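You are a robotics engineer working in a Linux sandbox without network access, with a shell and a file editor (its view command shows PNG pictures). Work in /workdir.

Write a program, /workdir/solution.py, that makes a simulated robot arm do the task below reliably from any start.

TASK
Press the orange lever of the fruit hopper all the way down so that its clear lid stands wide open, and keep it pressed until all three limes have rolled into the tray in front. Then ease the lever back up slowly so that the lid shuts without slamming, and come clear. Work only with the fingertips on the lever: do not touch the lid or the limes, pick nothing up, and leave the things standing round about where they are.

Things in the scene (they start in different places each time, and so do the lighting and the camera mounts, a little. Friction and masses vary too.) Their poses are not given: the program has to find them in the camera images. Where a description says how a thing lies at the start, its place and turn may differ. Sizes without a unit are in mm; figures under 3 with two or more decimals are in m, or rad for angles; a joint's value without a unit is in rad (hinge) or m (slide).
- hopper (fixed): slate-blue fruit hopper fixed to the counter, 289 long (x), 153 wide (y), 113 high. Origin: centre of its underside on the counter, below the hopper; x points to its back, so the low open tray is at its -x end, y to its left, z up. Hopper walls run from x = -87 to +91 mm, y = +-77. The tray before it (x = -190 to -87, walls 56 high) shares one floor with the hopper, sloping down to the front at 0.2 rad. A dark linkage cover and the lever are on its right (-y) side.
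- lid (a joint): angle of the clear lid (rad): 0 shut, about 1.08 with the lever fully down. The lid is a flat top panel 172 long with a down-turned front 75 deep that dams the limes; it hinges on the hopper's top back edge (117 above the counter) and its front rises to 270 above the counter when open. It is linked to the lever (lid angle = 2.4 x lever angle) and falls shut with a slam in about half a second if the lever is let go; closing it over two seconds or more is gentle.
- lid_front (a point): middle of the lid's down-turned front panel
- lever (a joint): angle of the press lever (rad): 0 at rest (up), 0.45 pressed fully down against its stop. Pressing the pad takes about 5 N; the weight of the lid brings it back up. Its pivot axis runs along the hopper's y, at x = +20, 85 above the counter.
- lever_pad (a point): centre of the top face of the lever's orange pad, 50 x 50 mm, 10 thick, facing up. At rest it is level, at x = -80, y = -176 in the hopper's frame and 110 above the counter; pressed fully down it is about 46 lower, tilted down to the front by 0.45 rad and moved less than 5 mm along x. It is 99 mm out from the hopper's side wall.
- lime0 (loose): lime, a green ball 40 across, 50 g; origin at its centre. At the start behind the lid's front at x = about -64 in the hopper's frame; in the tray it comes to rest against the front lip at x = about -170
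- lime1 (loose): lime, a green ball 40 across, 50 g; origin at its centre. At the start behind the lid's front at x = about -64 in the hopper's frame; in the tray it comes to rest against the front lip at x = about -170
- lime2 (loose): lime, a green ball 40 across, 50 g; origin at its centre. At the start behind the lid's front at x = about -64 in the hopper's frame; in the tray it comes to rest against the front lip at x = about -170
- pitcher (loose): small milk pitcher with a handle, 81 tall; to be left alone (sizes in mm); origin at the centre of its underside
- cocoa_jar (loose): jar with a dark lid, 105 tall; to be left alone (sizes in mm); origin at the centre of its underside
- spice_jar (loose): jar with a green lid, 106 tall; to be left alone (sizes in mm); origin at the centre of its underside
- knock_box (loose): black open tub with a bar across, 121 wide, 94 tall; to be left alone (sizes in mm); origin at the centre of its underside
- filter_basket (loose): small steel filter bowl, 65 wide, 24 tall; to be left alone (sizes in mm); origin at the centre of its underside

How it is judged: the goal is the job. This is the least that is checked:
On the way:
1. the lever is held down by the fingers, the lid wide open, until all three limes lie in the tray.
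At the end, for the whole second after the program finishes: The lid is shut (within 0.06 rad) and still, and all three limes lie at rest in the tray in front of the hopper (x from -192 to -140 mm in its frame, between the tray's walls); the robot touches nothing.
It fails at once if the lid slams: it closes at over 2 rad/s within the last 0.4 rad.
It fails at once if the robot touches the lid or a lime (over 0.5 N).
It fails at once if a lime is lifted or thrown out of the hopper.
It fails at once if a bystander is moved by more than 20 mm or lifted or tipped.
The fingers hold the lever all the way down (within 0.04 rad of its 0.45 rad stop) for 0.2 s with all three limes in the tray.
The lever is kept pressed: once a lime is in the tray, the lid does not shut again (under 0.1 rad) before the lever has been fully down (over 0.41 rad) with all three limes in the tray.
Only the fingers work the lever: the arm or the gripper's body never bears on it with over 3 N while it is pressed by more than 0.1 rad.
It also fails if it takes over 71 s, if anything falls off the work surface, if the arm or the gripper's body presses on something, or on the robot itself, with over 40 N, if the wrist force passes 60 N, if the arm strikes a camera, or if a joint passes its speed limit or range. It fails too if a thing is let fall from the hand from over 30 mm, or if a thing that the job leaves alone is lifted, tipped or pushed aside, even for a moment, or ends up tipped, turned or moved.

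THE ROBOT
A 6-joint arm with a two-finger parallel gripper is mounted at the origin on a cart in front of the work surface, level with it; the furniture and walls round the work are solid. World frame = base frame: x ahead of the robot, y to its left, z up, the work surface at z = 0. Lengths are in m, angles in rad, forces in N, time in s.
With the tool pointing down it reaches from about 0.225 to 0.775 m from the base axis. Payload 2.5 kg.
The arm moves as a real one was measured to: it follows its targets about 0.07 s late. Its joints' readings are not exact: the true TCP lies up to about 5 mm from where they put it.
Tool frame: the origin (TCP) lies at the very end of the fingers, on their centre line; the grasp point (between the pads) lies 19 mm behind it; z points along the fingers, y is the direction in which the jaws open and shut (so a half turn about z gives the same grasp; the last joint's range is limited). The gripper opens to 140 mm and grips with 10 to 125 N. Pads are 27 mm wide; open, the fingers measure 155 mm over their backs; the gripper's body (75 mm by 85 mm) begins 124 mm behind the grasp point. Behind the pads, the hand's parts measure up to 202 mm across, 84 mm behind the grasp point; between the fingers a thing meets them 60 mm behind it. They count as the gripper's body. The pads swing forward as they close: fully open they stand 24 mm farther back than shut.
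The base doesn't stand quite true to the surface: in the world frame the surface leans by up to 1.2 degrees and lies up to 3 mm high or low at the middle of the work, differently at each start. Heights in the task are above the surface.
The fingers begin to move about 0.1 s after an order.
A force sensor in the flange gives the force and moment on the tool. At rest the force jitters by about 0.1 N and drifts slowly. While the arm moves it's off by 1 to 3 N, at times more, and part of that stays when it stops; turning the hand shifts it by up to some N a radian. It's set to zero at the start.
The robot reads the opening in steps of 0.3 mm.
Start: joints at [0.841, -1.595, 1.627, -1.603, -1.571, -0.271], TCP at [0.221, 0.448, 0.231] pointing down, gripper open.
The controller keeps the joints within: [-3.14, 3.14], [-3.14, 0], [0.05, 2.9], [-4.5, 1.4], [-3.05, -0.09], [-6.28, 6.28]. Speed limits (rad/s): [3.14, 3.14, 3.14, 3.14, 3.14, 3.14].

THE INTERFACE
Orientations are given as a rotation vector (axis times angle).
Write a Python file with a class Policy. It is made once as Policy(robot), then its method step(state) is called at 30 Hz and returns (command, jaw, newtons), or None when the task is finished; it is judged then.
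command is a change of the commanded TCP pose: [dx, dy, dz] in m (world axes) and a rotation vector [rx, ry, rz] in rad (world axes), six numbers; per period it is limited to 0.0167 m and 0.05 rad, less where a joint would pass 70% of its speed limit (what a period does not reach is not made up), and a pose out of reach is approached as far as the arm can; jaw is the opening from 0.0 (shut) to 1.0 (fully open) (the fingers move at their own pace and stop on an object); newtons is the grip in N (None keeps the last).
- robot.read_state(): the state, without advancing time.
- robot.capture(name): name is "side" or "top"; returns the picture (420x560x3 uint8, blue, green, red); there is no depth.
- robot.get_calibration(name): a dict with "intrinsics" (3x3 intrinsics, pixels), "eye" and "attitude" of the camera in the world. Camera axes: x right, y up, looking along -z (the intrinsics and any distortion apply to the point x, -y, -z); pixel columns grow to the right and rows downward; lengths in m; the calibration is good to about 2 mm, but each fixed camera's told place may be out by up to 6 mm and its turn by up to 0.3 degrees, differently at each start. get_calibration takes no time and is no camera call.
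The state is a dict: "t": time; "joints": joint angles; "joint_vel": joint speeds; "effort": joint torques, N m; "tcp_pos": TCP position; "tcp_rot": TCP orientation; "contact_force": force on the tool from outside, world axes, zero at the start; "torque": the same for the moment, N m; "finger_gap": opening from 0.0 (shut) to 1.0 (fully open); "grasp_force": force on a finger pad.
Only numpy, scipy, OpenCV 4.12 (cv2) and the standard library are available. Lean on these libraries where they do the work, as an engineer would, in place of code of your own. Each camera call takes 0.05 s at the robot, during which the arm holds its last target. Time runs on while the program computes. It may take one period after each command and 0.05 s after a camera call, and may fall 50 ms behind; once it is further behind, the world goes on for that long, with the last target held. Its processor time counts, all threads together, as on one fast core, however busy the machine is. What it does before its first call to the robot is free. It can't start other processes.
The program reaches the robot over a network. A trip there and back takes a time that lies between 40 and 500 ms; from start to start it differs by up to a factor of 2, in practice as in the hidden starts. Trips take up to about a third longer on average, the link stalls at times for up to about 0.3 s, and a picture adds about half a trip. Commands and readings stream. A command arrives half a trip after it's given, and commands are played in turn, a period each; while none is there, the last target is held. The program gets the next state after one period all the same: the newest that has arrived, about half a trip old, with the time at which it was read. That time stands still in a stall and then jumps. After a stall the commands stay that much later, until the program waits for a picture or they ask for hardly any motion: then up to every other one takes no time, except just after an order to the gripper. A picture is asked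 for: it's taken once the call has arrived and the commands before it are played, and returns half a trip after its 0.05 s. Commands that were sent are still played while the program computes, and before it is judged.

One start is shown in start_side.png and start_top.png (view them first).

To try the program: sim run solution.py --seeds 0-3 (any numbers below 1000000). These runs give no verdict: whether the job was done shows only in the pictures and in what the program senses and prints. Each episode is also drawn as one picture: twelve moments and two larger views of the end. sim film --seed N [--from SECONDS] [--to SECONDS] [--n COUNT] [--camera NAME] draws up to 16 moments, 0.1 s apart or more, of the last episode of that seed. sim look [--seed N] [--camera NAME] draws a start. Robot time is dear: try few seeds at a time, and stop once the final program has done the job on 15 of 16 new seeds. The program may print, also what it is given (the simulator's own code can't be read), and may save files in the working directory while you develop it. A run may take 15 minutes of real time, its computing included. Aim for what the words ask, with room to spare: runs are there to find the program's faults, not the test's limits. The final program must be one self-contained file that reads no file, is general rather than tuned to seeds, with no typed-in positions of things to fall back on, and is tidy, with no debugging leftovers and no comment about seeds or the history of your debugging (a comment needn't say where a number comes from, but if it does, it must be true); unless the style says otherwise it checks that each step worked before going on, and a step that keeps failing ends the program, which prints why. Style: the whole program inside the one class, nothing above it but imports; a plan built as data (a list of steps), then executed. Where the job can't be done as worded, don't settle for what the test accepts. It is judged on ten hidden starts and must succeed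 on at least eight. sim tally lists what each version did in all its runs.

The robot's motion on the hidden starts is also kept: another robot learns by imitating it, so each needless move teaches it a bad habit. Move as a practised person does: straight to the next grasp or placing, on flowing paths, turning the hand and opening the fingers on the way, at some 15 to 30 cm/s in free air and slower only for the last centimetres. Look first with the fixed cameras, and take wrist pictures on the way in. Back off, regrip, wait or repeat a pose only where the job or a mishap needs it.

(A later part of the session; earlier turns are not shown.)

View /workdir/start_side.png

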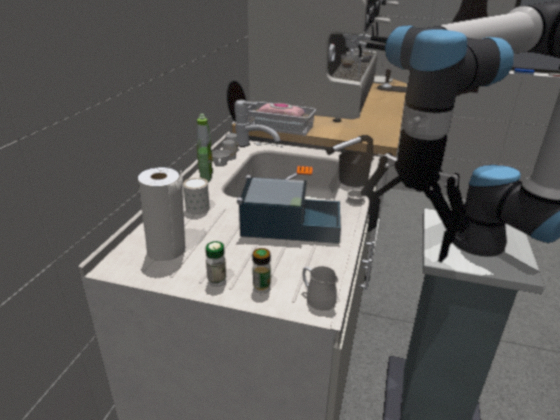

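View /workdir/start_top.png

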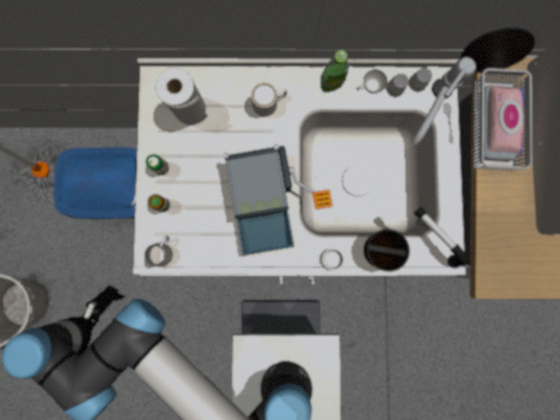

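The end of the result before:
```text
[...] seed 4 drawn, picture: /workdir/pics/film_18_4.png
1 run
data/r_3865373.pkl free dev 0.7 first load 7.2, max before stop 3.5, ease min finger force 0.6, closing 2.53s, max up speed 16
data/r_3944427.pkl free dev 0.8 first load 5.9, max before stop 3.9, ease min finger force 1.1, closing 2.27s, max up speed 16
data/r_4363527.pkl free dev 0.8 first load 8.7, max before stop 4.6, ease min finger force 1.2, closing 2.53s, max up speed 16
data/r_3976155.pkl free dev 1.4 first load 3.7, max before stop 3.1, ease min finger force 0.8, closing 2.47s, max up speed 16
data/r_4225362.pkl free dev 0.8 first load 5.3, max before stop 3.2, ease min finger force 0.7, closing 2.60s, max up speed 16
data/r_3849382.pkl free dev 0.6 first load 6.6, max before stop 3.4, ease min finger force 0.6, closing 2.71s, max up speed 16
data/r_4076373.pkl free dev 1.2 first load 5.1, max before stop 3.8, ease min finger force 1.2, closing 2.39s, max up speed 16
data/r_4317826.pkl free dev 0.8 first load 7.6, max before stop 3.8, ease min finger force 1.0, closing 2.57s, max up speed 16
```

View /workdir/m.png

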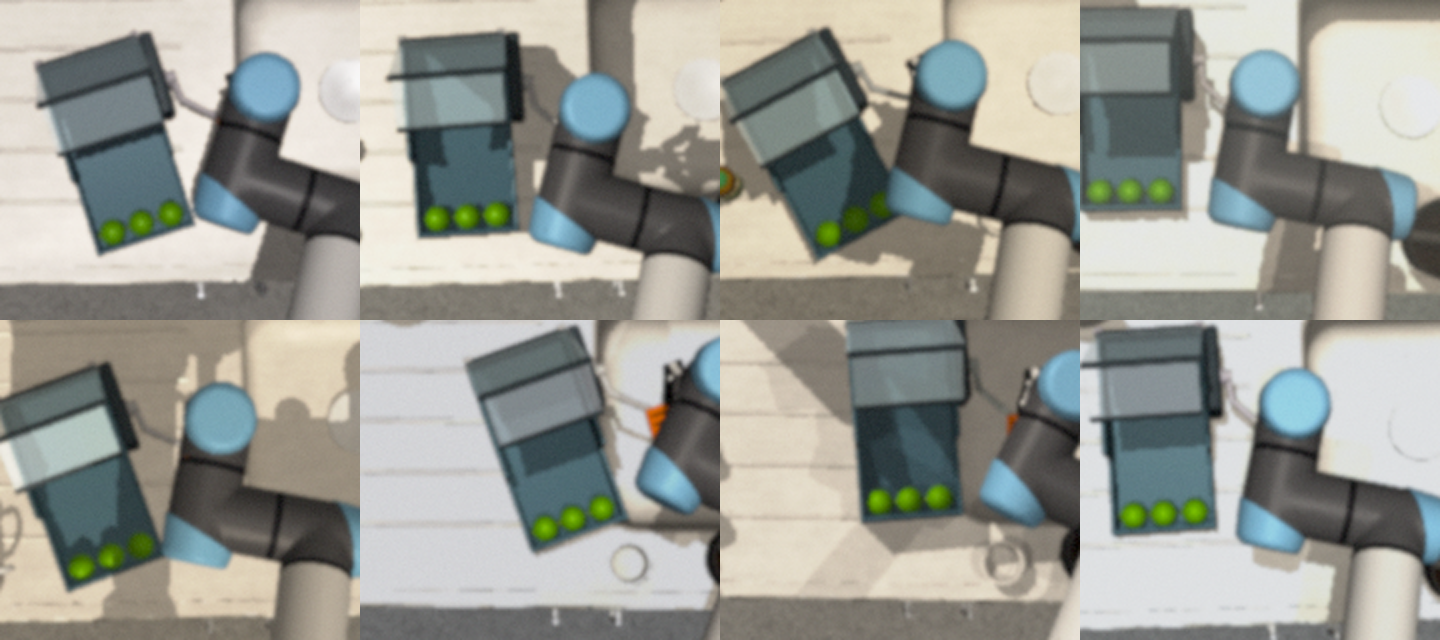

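```bash
cd /workdir; sed -i 's/    FREE_TRAVEL = 0.036 .*/    FREE_TRAVEL = 0.038  # the stop is expected only beyond this depth/' solution.py; cat solution.py; sim run solution.py --seeds 5000-5007
```

```text
from collections import deque, namedtuple

import cv2
import numpy as np
from scipy.optimize import least_squares
from scipy.spatial.transform import Rotation


class Policy:
    """Presses the hopper's lever until the limes are out, then eases it up.

    The fixed cameras find the lever's pad and the hopper's heading. The shut
    fingertips follow the pad's arc and feel for the pad and for the stop.
    Every action is a generator that yields one command per period and raises
    Failure if its check does not hold.
    """

    # `recovery` lists the steps that are run before the next of the `tries`.
    Step = namedtuple("Step", "name action tries recovery", defaults=(1, ()))

    class Failure(Exception):
        """A step did not do what it should."""

    DT = 1 / 30
    UP = np.array([0.0, 0.0, 1.0])
    GRIP = 20.0

    # The hopper, in its own frame (m).
    PAD_TOP = np.array([-0.080, -0.176, 0.110])
    PAD_CENTRE = np.array([-0.080, -0.176, 0.105])
    PIVOT_TO_CONTACT = (0.091, 0.025)  # ahead and up, to the fingertips' rear edge
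    OUTLINE = (  # top edges seen against the counter: start, end, outward normal
        ((-0.190, -0.077, 0.056), (-0.190, 0.077, 0.056), (-1, 0, 0)),
        ((-0.190, 0.077, 0.056), (-0.095, 0.077, 0.056), (0, 1, 0)),
        ((-0.190, -0.077, 0.056), (-0.095, -0.077, 0.056), (0, -1, 0)),
        ((-0.080, 0.077, 0.113), (0.091, 0.077, 0.113), (0, 1, 0)),
        ((0.095, -0.077, 0.113), (0.095, 0.077, 0.113), (1, 0, 0)),
    )
    TRAY_X = np.arange(-0.185, -0.145, 0.002)  # where a lime's centre may rest
    TRAY_Y = np.arange(-0.064, 0.065, 0.002)
    LIME_HEIGHT = 0.030
    LIME_DIAMETER = 0.040
    LIMES = 3

    # Vision (HSV ranges, pixels).
    ORANGE = ((4, 110, 50), (28, 255, 255))
    GREEN = ((31, 90, 25), (57, 255, 255))
    PAD_AREA = (50, 500)
    PAD_FILL = 0.78
    MIN_CONTRAST = 0.15
    PAD_MATCH = 14.0
    PAD_RETURN = 1.0

    # Motion (m, m/s, m/s^2, 1/s).
    FREE_SPEED = 0.28
    FREE_ACCEL = 0.55
    PRESS_SPEED = 0.035
    EASE_SPEED = 0.016
    HOVER = 0.018  # the slow descent begins this far above the pad
    SEARCH = 0.022  # and goes this far below it in search of a touch
    FREE_TRAVEL = 0.038  # the stop is expected only beyond this depth
    MAX_TRAVEL = 0.062
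    LEAD = 0.003  # near the stop, the command leads the reported pose by no more
    CLOSING_RATE = 4.0
    CLEARANCE = 0.080

    # Forces (N) and times (s).
    TOUCH_FORCE = 3.0
    STOP_FORCE = 10.5
    BUMP_FORCE = 20.0
    DWELL = 0.2
    PATIENCE = 12.0

    def __init__(self, robot):
        self.robot = robot
        self.state = None
        self.target = None  # commanded TCP position
        self.jaw_heading = None  # commanded direction of the jaws, about z
        self.lookout = None  # start position, where the arm hides nothing
        self.pad = None  # centre of the pad's top face at rest
        self.yaw = None
        self.views = {}  # camera: (calibration, the pad's pixel at rest)
        self.touch_z = None  # TCP height at which the fingers meet the pad
        self.idle_force = deque(maxlen=12)  # vertical readings in free air
        self.on_lever = False

        locate = self.Step("find the lever", self._locate, 3)
        reach = self.Step("reach over the pad", self._reach)
        press = self.Step("press the lever to its stop", self._press)
        ease = self.Step("ease the lever up", self._ease)
        clear = self.Step("come clear", self._clear)
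        withdraw = self.Step("withdraw for another look", self._withdraw)
        plan = [
            locate,
            reach,
            self.Step("touch the pad", self._touch, 2, (ease, clear, withdraw, locate, reach)),
            press,
            self.Step("hold until the limes are in the tray", self._hold, 2, (press,)),
            ease,
            clear,
            self.Step("see that the lid is shut", self._inspect, 3),
        ]
        self.commands = self._run(plan, let_go=[ease, clear])

    def step(self, state):
        self.state = state
        if self.target is None:
            self.target = np.array(state["tcp_pos"])
            self.lookout = self.target.copy()
            jaws = Rotation.from_rotvec(state["tcp_rot"]).apply([0, 1, 0])
            self.jaw_heading = np.arctan2(jaws[1], jaws[0])
        return next(self.commands, None)

    # ---------------------------------------------------------- execution

    def _run(self, plan, let_go):
        """Executes the plan; if it fails, the lever is still let up gently."""
        try:
            yield from self._execute(plan)
            print("Done: three limes are in the tray and the lid is shut.")
        except self.Failure as failure:
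            print(f"Giving up: {failure}")
            if self.on_lever:
                try:
                    yield from self._execute(let_go)
                except self.Failure as second:
                    print(f"Also: {second}")

    def _execute(self, steps):
        for step in steps:
            for attempt in range(1, step.tries + 1):
                try:
                    yield from step.action()
                    break
                except self.Failure as failure:
                    reason = f"could not {step.name}: {failure}"
                    if attempt == step.tries:
                        raise self.Failure(reason) from failure
                    print(f"Trying again, {reason}")
                    yield from self._execute(step.recovery)

    # ------------------------------------------------------------ actions

    def _locate(self):
        """Finds the pad from above, then refines its place with the side view."""
        image, top = self._look("top")
        found = []
        for pixel in self._orange_blobs(image):
            centre = self._on_plane(top, pixel, self.PAD_CENTRE[2])
            found.append((*self._fit_heading(image, top, centre), pixel, centre))
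        if not found:
            raise self.Failure("nothing orange in the top view")
        contrast, yaw, top_pixel, centre = max(found, key=lambda item: item[0])
        if contrast < self.MIN_CONTRAST:
            raise self.Failure("no orange pad beside a hopper in the top view")

        image, side = self._look("side")
        side_pixel = self._pad_near(image, self._project(side, centre), self.PAD_MATCH)
        if side_pixel is None:
            raise self.Failure("the side view does not confirm the pad")
        self.views = {"top": (top, top_pixel), "side": (side, side_pixel)}

        def residuals(point):
            errors = [(self._project(camera, point) - pixel) / 1.5
                      for camera, pixel in self.views.values()]
            return np.append(errors, (point[2] - self.PAD_CENTRE[2]) / 0.0025)

        centre = least_squares(residuals, centre, x_scale=0.01).x
        self.pad = centre + self.PAD_TOP - self.PAD_CENTRE
        self.yaw = yaw
        yield from ()  # looking needs no motion

    def _reach(self):
        """Curves down onto the pad, turning the hand's slim side to the lid."""
        corner = np.append(self.pad[:2], self.target[2])
        turn = (self.yaw - self.jaw_heading + np.pi / 2) % np.pi - np.pi / 2
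        yield from self._travel(corner, self.pad + self.HOVER * self.UP, turn,
                                end_speed=self.PRESS_SPEED)
        if self.state["finger_gap"] > 0.05:
            raise self.Failure("the fingers did not shut")

    def _touch(self):
        """Keeps descending until the pad is felt, and notes its height."""
        self.on_lever = True
        self.touch_z = self.pad[2]
        free_z = self.pad[2] + self.HOVER
        deadline = self.state["t"] + self.PATIENCE
        while self.state["t"] < deadline:
            z = self.state["tcp_pos"][2]
            if z < self.pad[2] + self.HOVER and self._load() > self.TOUCH_FORCE:
                self.touch_z = free_z
                return
            if z < self.pad[2] - self.SEARCH + self.LEAD:
                break
            free_z = min(free_z, z)
            self.idle_force.append(self.state["contact_force"][2])
            yield self._descend(self.SEARCH)
        raise self.Failure("the fingers met nothing")

    def _press(self):
        """Pushes down the lever's arc until the force shows the stop.

        The readings come late, so the last millimetres are paced by the
        reported pose: that bounds the force on the stop at any delay.
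        """
        deadline = self.state["t"] + self.PATIENCE
        while self.state["t"] < deadline:
            depth = self.touch_z - self.state["tcp_pos"][2]
            if depth < self.FREE_TRAVEL - self.LEAD:
                if self._load() > self.BUMP_FORCE:
                    raise self.Failure("it is blocked on the way")
            elif self._load() > self.STOP_FORCE:
                return
            elif depth > self.MAX_TRAVEL:
                break
            yield self._descend(max(self.FREE_TRAVEL, depth + self.LEAD))
        raise self.Failure("no stop was felt")

    def _hold(self):
        """Keeps the lever on its stop until every lime is seen in the tray."""
        deadline = self.state["t"] + self.PATIENCE
        while (count := self._count_limes()) < self.LIMES:
            if self.state["t"] > deadline:
                raise self.Failure(f"only {count} of {self.LIMES} limes are seen there")
            yield from self._wait(self.DWELL)
        yield from self._wait(self.DWELL)
        if self._load() < self.STOP_FORCE:
            raise self.Failure("the lever has left its stop")

    def _ease(self):
        """Rises slowly along the arc until the lever no longer follows."""
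        speed = 0.0
        while self.target[2] < self.pad[2] + self.HOVER + self.LEAD:
            risen = self.state["tcp_pos"][2] > self.touch_z - self.LEAD
            if risen and self._load() < self.TOUCH_FORCE / 2:
                return
            speed = min(speed + self.EASE_SPEED / 6, self.EASE_SPEED)
            yield self._along_arc(speed)
        if self._load() > self.BUMP_FORCE:
            raise self.Failure("something still bears on the fingers")

    def _clear(self):
        """Lifts the fingers straight off the pad."""
        self.on_lever = False
        goal = np.append(self.target[:2], self.pad[2] + self.CLEARANCE)
        yield from self._travel((self.target + goal) / 2, goal, start_speed=self.EASE_SPEED)

    def _withdraw(self):
        """Takes the arm out of the top camera's view of the lever."""
        yield from self._travel(np.append(self.target[:2], self.lookout[2]), self.lookout)

    def _inspect(self):
        """The lid is linked to the lever: it is shut if the pad is back at rest."""
        image, _ = self._look("side")
        if self._pad_near(image, self.views["side"][1], self.PAD_RETURN) is None:
            yield from self._wait(self.DWELL)
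            raise self.Failure("the pad is not back where it rested")

    # ------------------------------------------------------------- motion

    def _command(self, position, turn=0.0):
        """One period's command towards `position`, with the fingers shut."""
        move = position - self.target
        self.target = np.array(position)
        self.jaw_heading += turn
        return np.concatenate([move, turn * self.UP]), 0.0, self.GRIP

    def _wait(self, seconds):
        for _ in range(round(seconds / self.DT)):
            yield self._command(self.target)

    def _travel(self, corner, goal, turn=0.0, start_speed=0.0, end_speed=0.0):
        """Follows a Bezier curve through free air, watching for bumps."""
        u = np.linspace(0, 1, 300)[:, None]
        path = (1 - u) ** 2 * self.target + 2 * u * (1 - u) * corner + u ** 2 * goal
        along = np.append(0, np.cumsum(np.linalg.norm(np.diff(path, axis=0), axis=1)))
        speed = np.sqrt(np.minimum(start_speed ** 2 + 2 * self.FREE_ACCEL * along,
                                   end_speed ** 2 + 2 * self.FREE_ACCEL * (along[-1] - along)))
        speed = np.minimum(speed, self.FREE_SPEED)
        times = np.append(0, np.cumsum(2 * np.diff(along) / (speed[1:] + speed[:-1])))
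        ticks = np.linspace(0, times[-1], int(np.ceil(times[-1] / self.DT)) + 1)
        points = np.column_stack([np.interp(ticks, times, axis) for axis in path.T])
        share = np.minimum(ticks / (0.85 * times[-1]), 1)
        turns = np.diff(turn * share ** 2 * (3 - 2 * share))
        for point, part in zip(points[1:], turns):
            if np.linalg.norm(self.state["contact_force"]) > self.BUMP_FORCE:
                raise self.Failure("the hand bumped into something")
            self.idle_force.append(self.state["contact_force"][2])
            yield self._command(point, part)
        if np.linalg.norm(path - self.state["tcp_pos"], axis=1).min() > 0.02:
            raise self.Failure("the arm did not follow its path")

    def _descend(self, depth):
        """One period of pressing, slowing as the command nears `depth`."""
        room = self.target[2] - (self.touch_z - depth)
        return self._along_arc(-np.clip(self.CLOSING_RATE * room, 0.0, self.PRESS_SPEED))

    def _along_arc(self, vertical_speed):
        """Moves up or down with the touched point of the pad, so nothing rubs."""
        ahead, up = self.PIVOT_TO_CONTACT
        z = self.target[2] + vertical_speed * self.DT
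        height = up - np.clip(self.touch_z - z, 0.0, self.MAX_TRAVEL)
        swing = np.sqrt(ahead ** 2 + up ** 2 - height ** 2) - ahead
        xy = self.pad[:2] - swing * np.array([np.cos(self.yaw), np.sin(self.yaw)])
        shift = np.clip(xy - self.target[:2], -0.0005, 0.0005)
        return self._command(np.append(self.target[:2] + shift, z))

    def _load(self):
        """Upward force on the fingers, less the sensor's offset in free air."""
        return self.state["contact_force"][2] - np.median(self.idle_force)

    # ------------------------------------------------------------- vision

    def _look(self, name):
        return self.robot.capture(name), self.robot.get_calibration(name)

    @staticmethod
    def _project(camera, points):
        to_camera = Rotation.from_rotvec(camera["attitude"]).as_matrix()
        local = (points - np.asarray(camera["eye"])) @ to_camera * [1, -1, -1]
        pixels = local @ np.transpose(camera["intrinsics"])
        return pixels[..., :2] / pixels[..., 2:]

    @staticmethod
    def _on_plane(camera, pixel, height):
        ray = np.linalg.solve(camera["intrinsics"], [*pixel, 1]) * [1, -1, -1]
        ray = Rotation.from_rotvec(camera["attitude"]).apply(ray)
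        return camera["eye"] + ray * (height - camera["eye"][2]) / ray[2]

    @staticmethod
    def _sample(image, pixels):
        return cv2.remap(image.astype(np.float32), pixels.astype(np.float32), None,
                         cv2.INTER_LINEAR, borderMode=cv2.BORDER_REPLICATE)

    @staticmethod
    def _mask(image, colour):
        return cv2.inRange(cv2.cvtColor(image, cv2.COLOR_BGR2HSV), *colour)

    def _orange_blobs(self, image):
        """Centres of the solid orange patches that are about as large as the pad."""
        mask = cv2.morphologyEx(self._mask(image, self.ORANGE), cv2.MORPH_CLOSE, np.ones((3, 3)))
        centres = []
        for contour in cv2.findContours(mask, cv2.RETR_EXTERNAL, cv2.CHAIN_APPROX_SIMPLE)[0]:
            hull = cv2.convexHull(contour)
            moments = cv2.moments(hull)
            if self.PAD_AREA[0] < moments["m00"] < self.PAD_AREA[1]:
                inside = cv2.fillConvexPoly(np.zeros_like(mask), hull, 1)
                if cv2.mean(mask, inside)[0] / 255 > self.PAD_FILL:
                    centres.append(np.array([moments["m10"], moments["m01"]]) / moments["m00"])
        return centres

    def _pad_near(self, image, expected, tolerance):
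        """The orange patch nearest to a pixel, or None if none is near enough."""
        def distance(pixel):
            return np.linalg.norm(pixel - expected)

        near = [pixel for pixel in self._orange_blobs(image) if distance(pixel) < tolerance]
        return min(near, key=distance, default=None)

    def _fit_heading(self, image, camera, pad_centre):
        """Swings the hopper's outline about the pad: (best contrast, its yaw)."""
        edge = np.concatenate([np.linspace(a, b, 12)[1:-1] for a, b, _ in self.OUTLINE])
        margin = 0.007 * np.repeat([normal for _, _, normal in self.OUTLINE], 10, axis=0)
        yaws = np.radians(np.arange(-180.0, 180.0))
        turns = Rotation.from_euler("z", yaws[:, None]).as_matrix().transpose(0, 2, 1)
        inside, outside = (
            self._sample(image[..., 2],
                         self._project(camera, (points - self.PAD_CENTRE) @ turns + pad_centre))
            for points in (edge - margin, edge + margin))
        contrast = np.mean((outside - inside) / (outside + inside + 1), axis=1)
        return contrast.max(), yaws[contrast.argmax()]

    def _count_limes(self):
        """Counts limes at the tray's front; the side view sees those under the wrist."""
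        grid = np.stack(np.meshgrid(self.TRAY_X, self.TRAY_Y, self.LIME_HEIGHT), -1)[:, :, 0]
        turn = Rotation.from_euler("z", self.yaw).as_matrix()
        occupied = np.zeros(len(self.TRAY_Y), bool)
        for name, (camera, pad_pixel) in self.views.items():
            # Placing the tray by this camera's own view of the pad cancels its mount's error.
            anchor = self._on_plane(camera, pad_pixel, self.PAD_CENTRE[2])
            places = (grid - self.PAD_CENTRE) @ turn.T + anchor
            green = cv2.medianBlur(self._mask(self.robot.capture(name), self.GREEN), 3)
            inset = self._sample(cv2.distanceTransform(green, cv2.DIST_L2, 5),
                                 self._project(camera, places))
            pixel_size = np.linalg.norm(places - camera["eye"], axis=-1) / camera["intrinsics"][0][0]
            occupied |= np.any(inset * pixel_size > 0.4 * self.LIME_DIAMETER, axis=1)
            count, last = 0, -np.inf
            for y in self.TRAY_Y[occupied]:
                if y - last >= self.LIME_DIAMETER:
                    count, last = count + 1, y
            if count >= self.LIMES:
                break
        return count
seed 5000: ran (13.01 s)
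  peaks (forces smoothed over 0.04 s; joint_speed as a share of its limit): {'wrist_N': 29.04, 'joint_speed': 0.34}
  printed:
    Done: three limes are in the tray and the lid is shut.
seed 5001: ran (13.43 s)
  peaks (forces smoothed over 0.04 s; joint_speed as a share of its limit): {'wrist_N': 27.25, 'joint_speed': 0.36}
  printed:
    Done: three limes are in the tray and the lid is shut.
seed 5002: ran (13.36 s)
  peaks (forces smoothed over 0.04 s; joint_speed as a share of its limit): {'wrist_N': 28.67, 'joint_speed': 0.32}
  printed:
    Done: three limes are in the tray and the lid is shut.
seed 5003: ran (13.83 s)
  peaks (forces smoothed over 0.04 s; joint_speed as a share of its limit): {'wrist_N': 28.51, 'joint_speed': 0.34}
  printed:
    Done: three limes are in the tray and the lid is shut.
seed 5004: ran (13.24 s)
  peaks (forces smoothed over 0.04 s; joint_speed as a share of its limit): {'wrist_N': 24.85, 'joint_speed': 0.38}
  printed:
    Done: three limes are in the tray and the lid is shut.
seed 5005: ran (12.66 s)
  peaks (forces smoothed over 0.04 s; joint_speed as a share of its limit): {'wrist_N': 25.02, 'joint_speed': 0.36}
  printed:
    Done: three limes are in the tray and the lid is shut.
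seed 5006: ran (13.95 s)
  peaks (forces smoothed over 0.04 s; joint_speed as a share of its limit): {'wrist_N': 22.06, 'joint_speed': 0.33}
  printed:
    Done: three limes are in the tray and the lid is shut.
seed 5007: ran (13.93 s)
  peaks (forces smoothed over 0.04 s; joint_speed as a share of its limit): {'wrist_N': 26.22, 'joint_speed': 0.35}
  printed:
    Done: three limes are in the tray and the lid is shut.
seed 5000 drawn, picture: /workdir/pics/film_26_5000.png
seed 5001 drawn, picture: /workdir/pics/film_26_5001.png
seed 5002 drawn, picture: /workdir/pics/film_26_5002.png
seed 5003 drawn, picture: /workdir/pics/film_26_5003.png
seed 5004 drawn, picture: /workdir/pics/film_26_5004.png
seed 5005 drawn, picture: /workdir/pics/film_26_5005.png
seed 5006 drawn, picture: /workdir/pics/film_26_5006.png
seed 5007 drawn, picture: /workdir/pics/film_26_5007.png
8 run
```

```bash
cd /workdir; sim run solution.py --seeds 5008-5015; python3 - <<'E'
import cv2,glob,numpy as np
T=[]
for s in range(5000,5016):
    im=cv2.imread(glob.glob(f'pics/film_*_{s}.png')[0])
    first=cv2.resize(im[75:185,50:205],None,fx=1.5,fy=1.5,interpolation=cv2.INTER_CUBIC)
    held=cv2.resize(im[300:410,650:805],None,fx=1.5,fy=1.5,interpolation=cv2.INTER_CUBIC)
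    end=cv2.resize(im[825:1045,700:1010],first.shape[1::-1],interpolation=cv2.INTER_AREA)
    T.append(np.hstack([first,held,end]))
cv2.imwrite('m.png',np.vstack([np.hstack(T[i:i+2]) for i in range(0,16,2)]))
E
sim tally
```

View /workdir/m.png

```text
seed 5008: ran (13.54 s)
  peaks (forces smoothed over 0.04 s; joint_speed as a share of its limit): {'wrist_N': 23.66, 'joint_speed': 0.37}
  printed:
    Done: three limes are in the tray and the lid is shut.
seed 5009: ran (13.14 s)
  peaks (forces smoothed over 0.04 s; joint_speed as a share of its limit): {'wrist_N': 26.45, 'joint_speed': 0.34}
  printed:
    Done: three limes are in the tray and the lid is shut.
seed 5010: ran (12.77 s)
  peaks (forces smoothed over 0.04 s; joint_speed as a share of its limit): {'wrist_N': 26.78, 'joint_speed': 0.32}
  printed:
    Done: three limes are in the tray and the lid is shut.
seed 5011: ran (11.97 s)
  peaks (forces smoothed over 0.04 s; joint_speed as a share of its limit): {'wrist_N': 26.19, 'joint_speed': 0.33}
  printed:
    Done: three limes are in the tray and the lid is shut.
seed 5012: ran (13.09 s)
  peaks (forces smoothed over 0.04 s; joint_speed as a share of its limit): {'wrist_N': 25.28, 'joint_speed': 0.35}
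  printed:
    Done: three limes are in the tray and the lid is shut.
seed 5013: ran (13.08 s)
  peaks (forces smoothed over 0.04 s; joint_speed as a share of its limit): {'wrist_N': 25.96, 'joint_speed': 0.33}
  printed:
    Done: three limes are in the tray and the lid is shut.
seed 5014: ran (13.49 s)
  peaks (forces smoothed over 0.04 s; joint_speed as a share of its limit): {'wrist_N': 27.03, 'joint_speed': 0.35}
  printed:
    Done: three limes are in the tray and the lid is shut.
seed 5015: ran (13.32 s)
  peaks (forces smoothed over 0.04 s; joint_speed as a share of its limit): {'wrist_N': 22.32, 'joint_speed': 0.34}
  printed:
    Done: three limes are in the tray and the lid is shut.
seed 5008 drawn, picture: /workdir/pics/film_34_5008.png
seed 5009 drawn, picture: /workdir/pics/film_34_5009.png
seed 5010 drawn, picture: /workdir/pics/film_34_5010.png
seed 5011 drawn, picture: /workdir/pics/film_34_5011.png
seed 5012 drawn, picture: /workdir/pics/film_34_5012.png
seed 5013 drawn, picture: /workdir/pics/film_34_5013.png
seed 5014 drawn, picture: /workdir/pics/film_34_5014.png
seed 5015 drawn, picture: /workdir/pics/film_34_5015.png
8 run
version 1, grab.py: 8 runs, on seeds 0-7; peak wrist force 0 N, highest fall 0 mm, largest shift of a thing to be left alone 1 mm
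version 2, probe.py: 2 runs, on seeds 0-1; peak wrist force 35 N, highest fall 0 mm, largest shift of a thing to be left alone 1 mm
version 3, dbg.py: 3 runs, on seeds 1-3; peak wrist force 28 N, highest fall 0 mm, largest shift of a thing to be left alone 1 mm
version 4, dbg.py: 4 runs, on seeds 100,111,114,123; peak wrist force 27 N, highest fall 0 mm, largest shift of a thing to be left alone 2 mm
version 5, miss.py: 1 runs, on seeds 4; peak wrist force 27 N, highest fall 0 mm, largest shift of a thing to be left alone 0 mm
version 6, solution.py as it stands: 16 runs, on seeds 5000-5015; peak wrist force 29 N, highest fall 0 mm, largest shift of a thing to be left alone 1 mm
```

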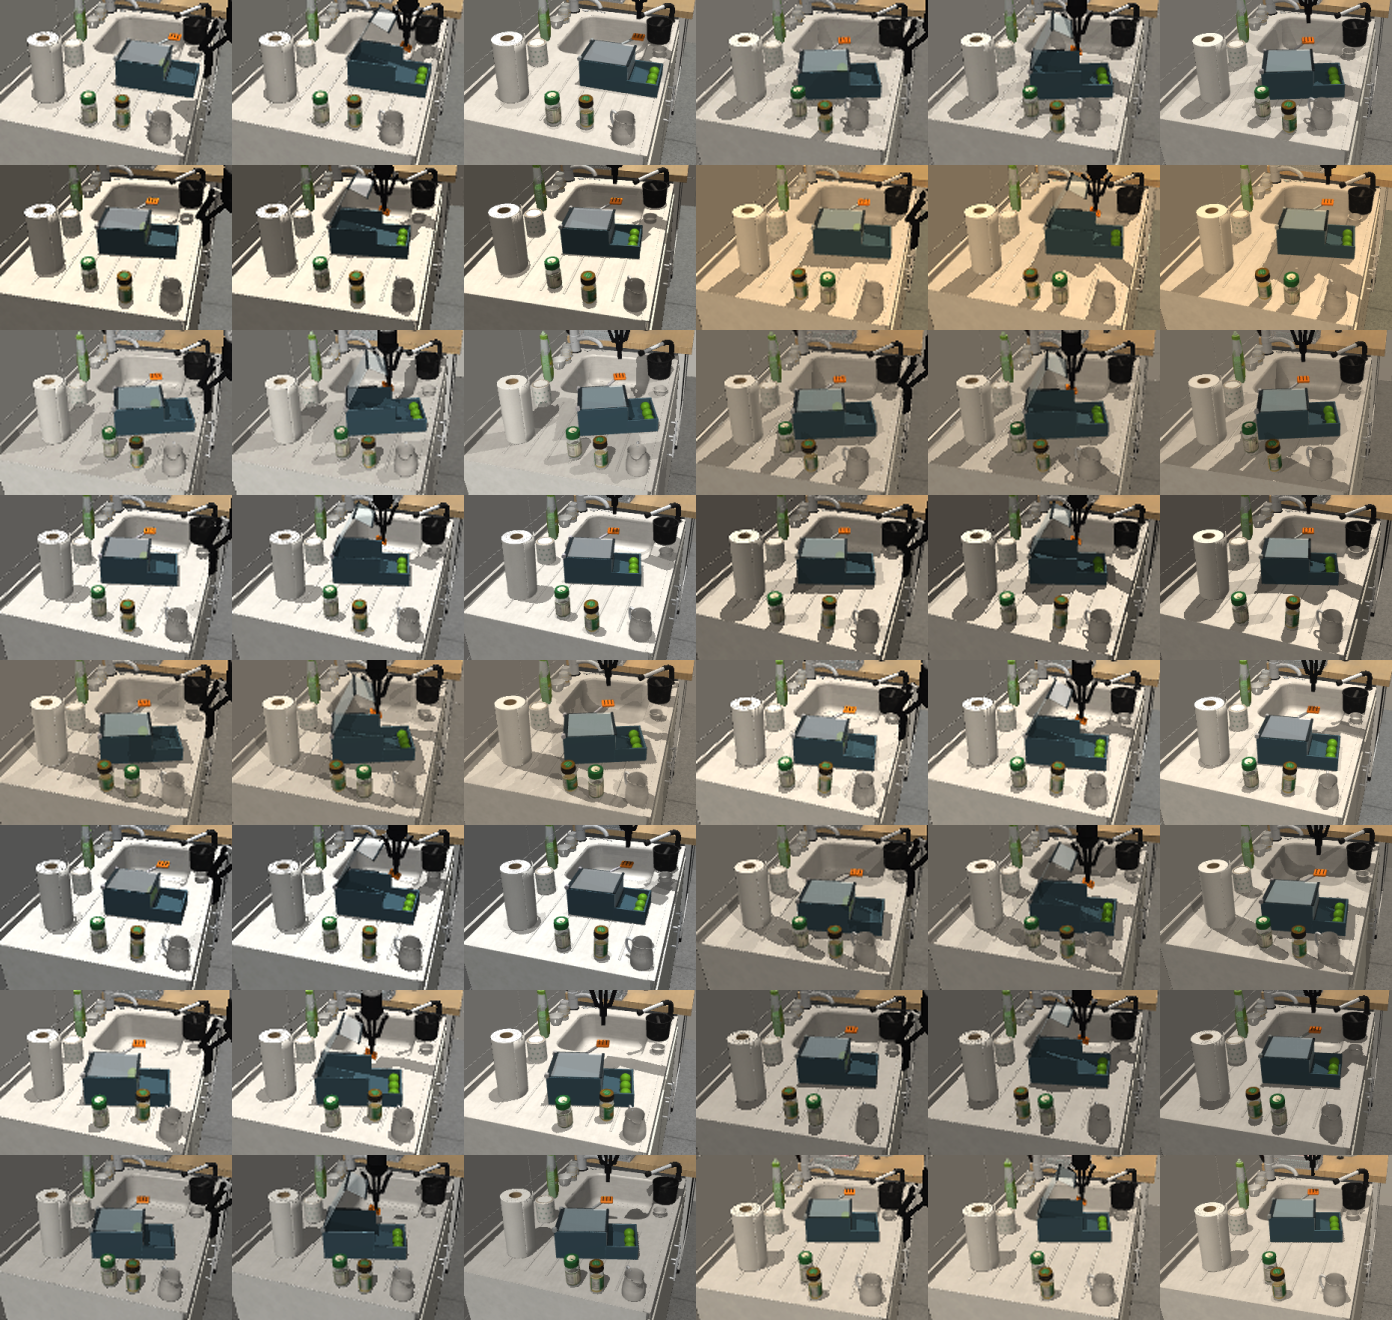

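```bash
cd /workdir; rm looks/*; for s in 5003 5005 5008 $(seq 200 259); do for c in top side; do p=$(sim look --seed $s --camera $c | awk '{print $2}'); mv $p looks/${c}_$s.png; done; done; python3 - <<'E'
import cv2,glob,numpy as np
from solution import Policy
p=Policy(None);res=[]
for f in sorted(glob.glob('looks/*')):
    im=cv2.imread(f);ok=[]
    for S in range(60,201,10):
        p.ORANGE=((4,S,50),(28,255,255))
        if [b for b in p._orange_blobs(im) if 235<b[0]<375 and 152<b[1]<240]: ok.append(S)
    res.append((f,min(ok,default=0),max(ok,default=0),110 in ok))
print(sum(r[3] for r in res),len(res)); print([r for r in res if not r[3] or r[1]>=90 or r[2]<=140])
E
```

```text
126 126
[('looks/top_219.png', 60, 120, True)]
```

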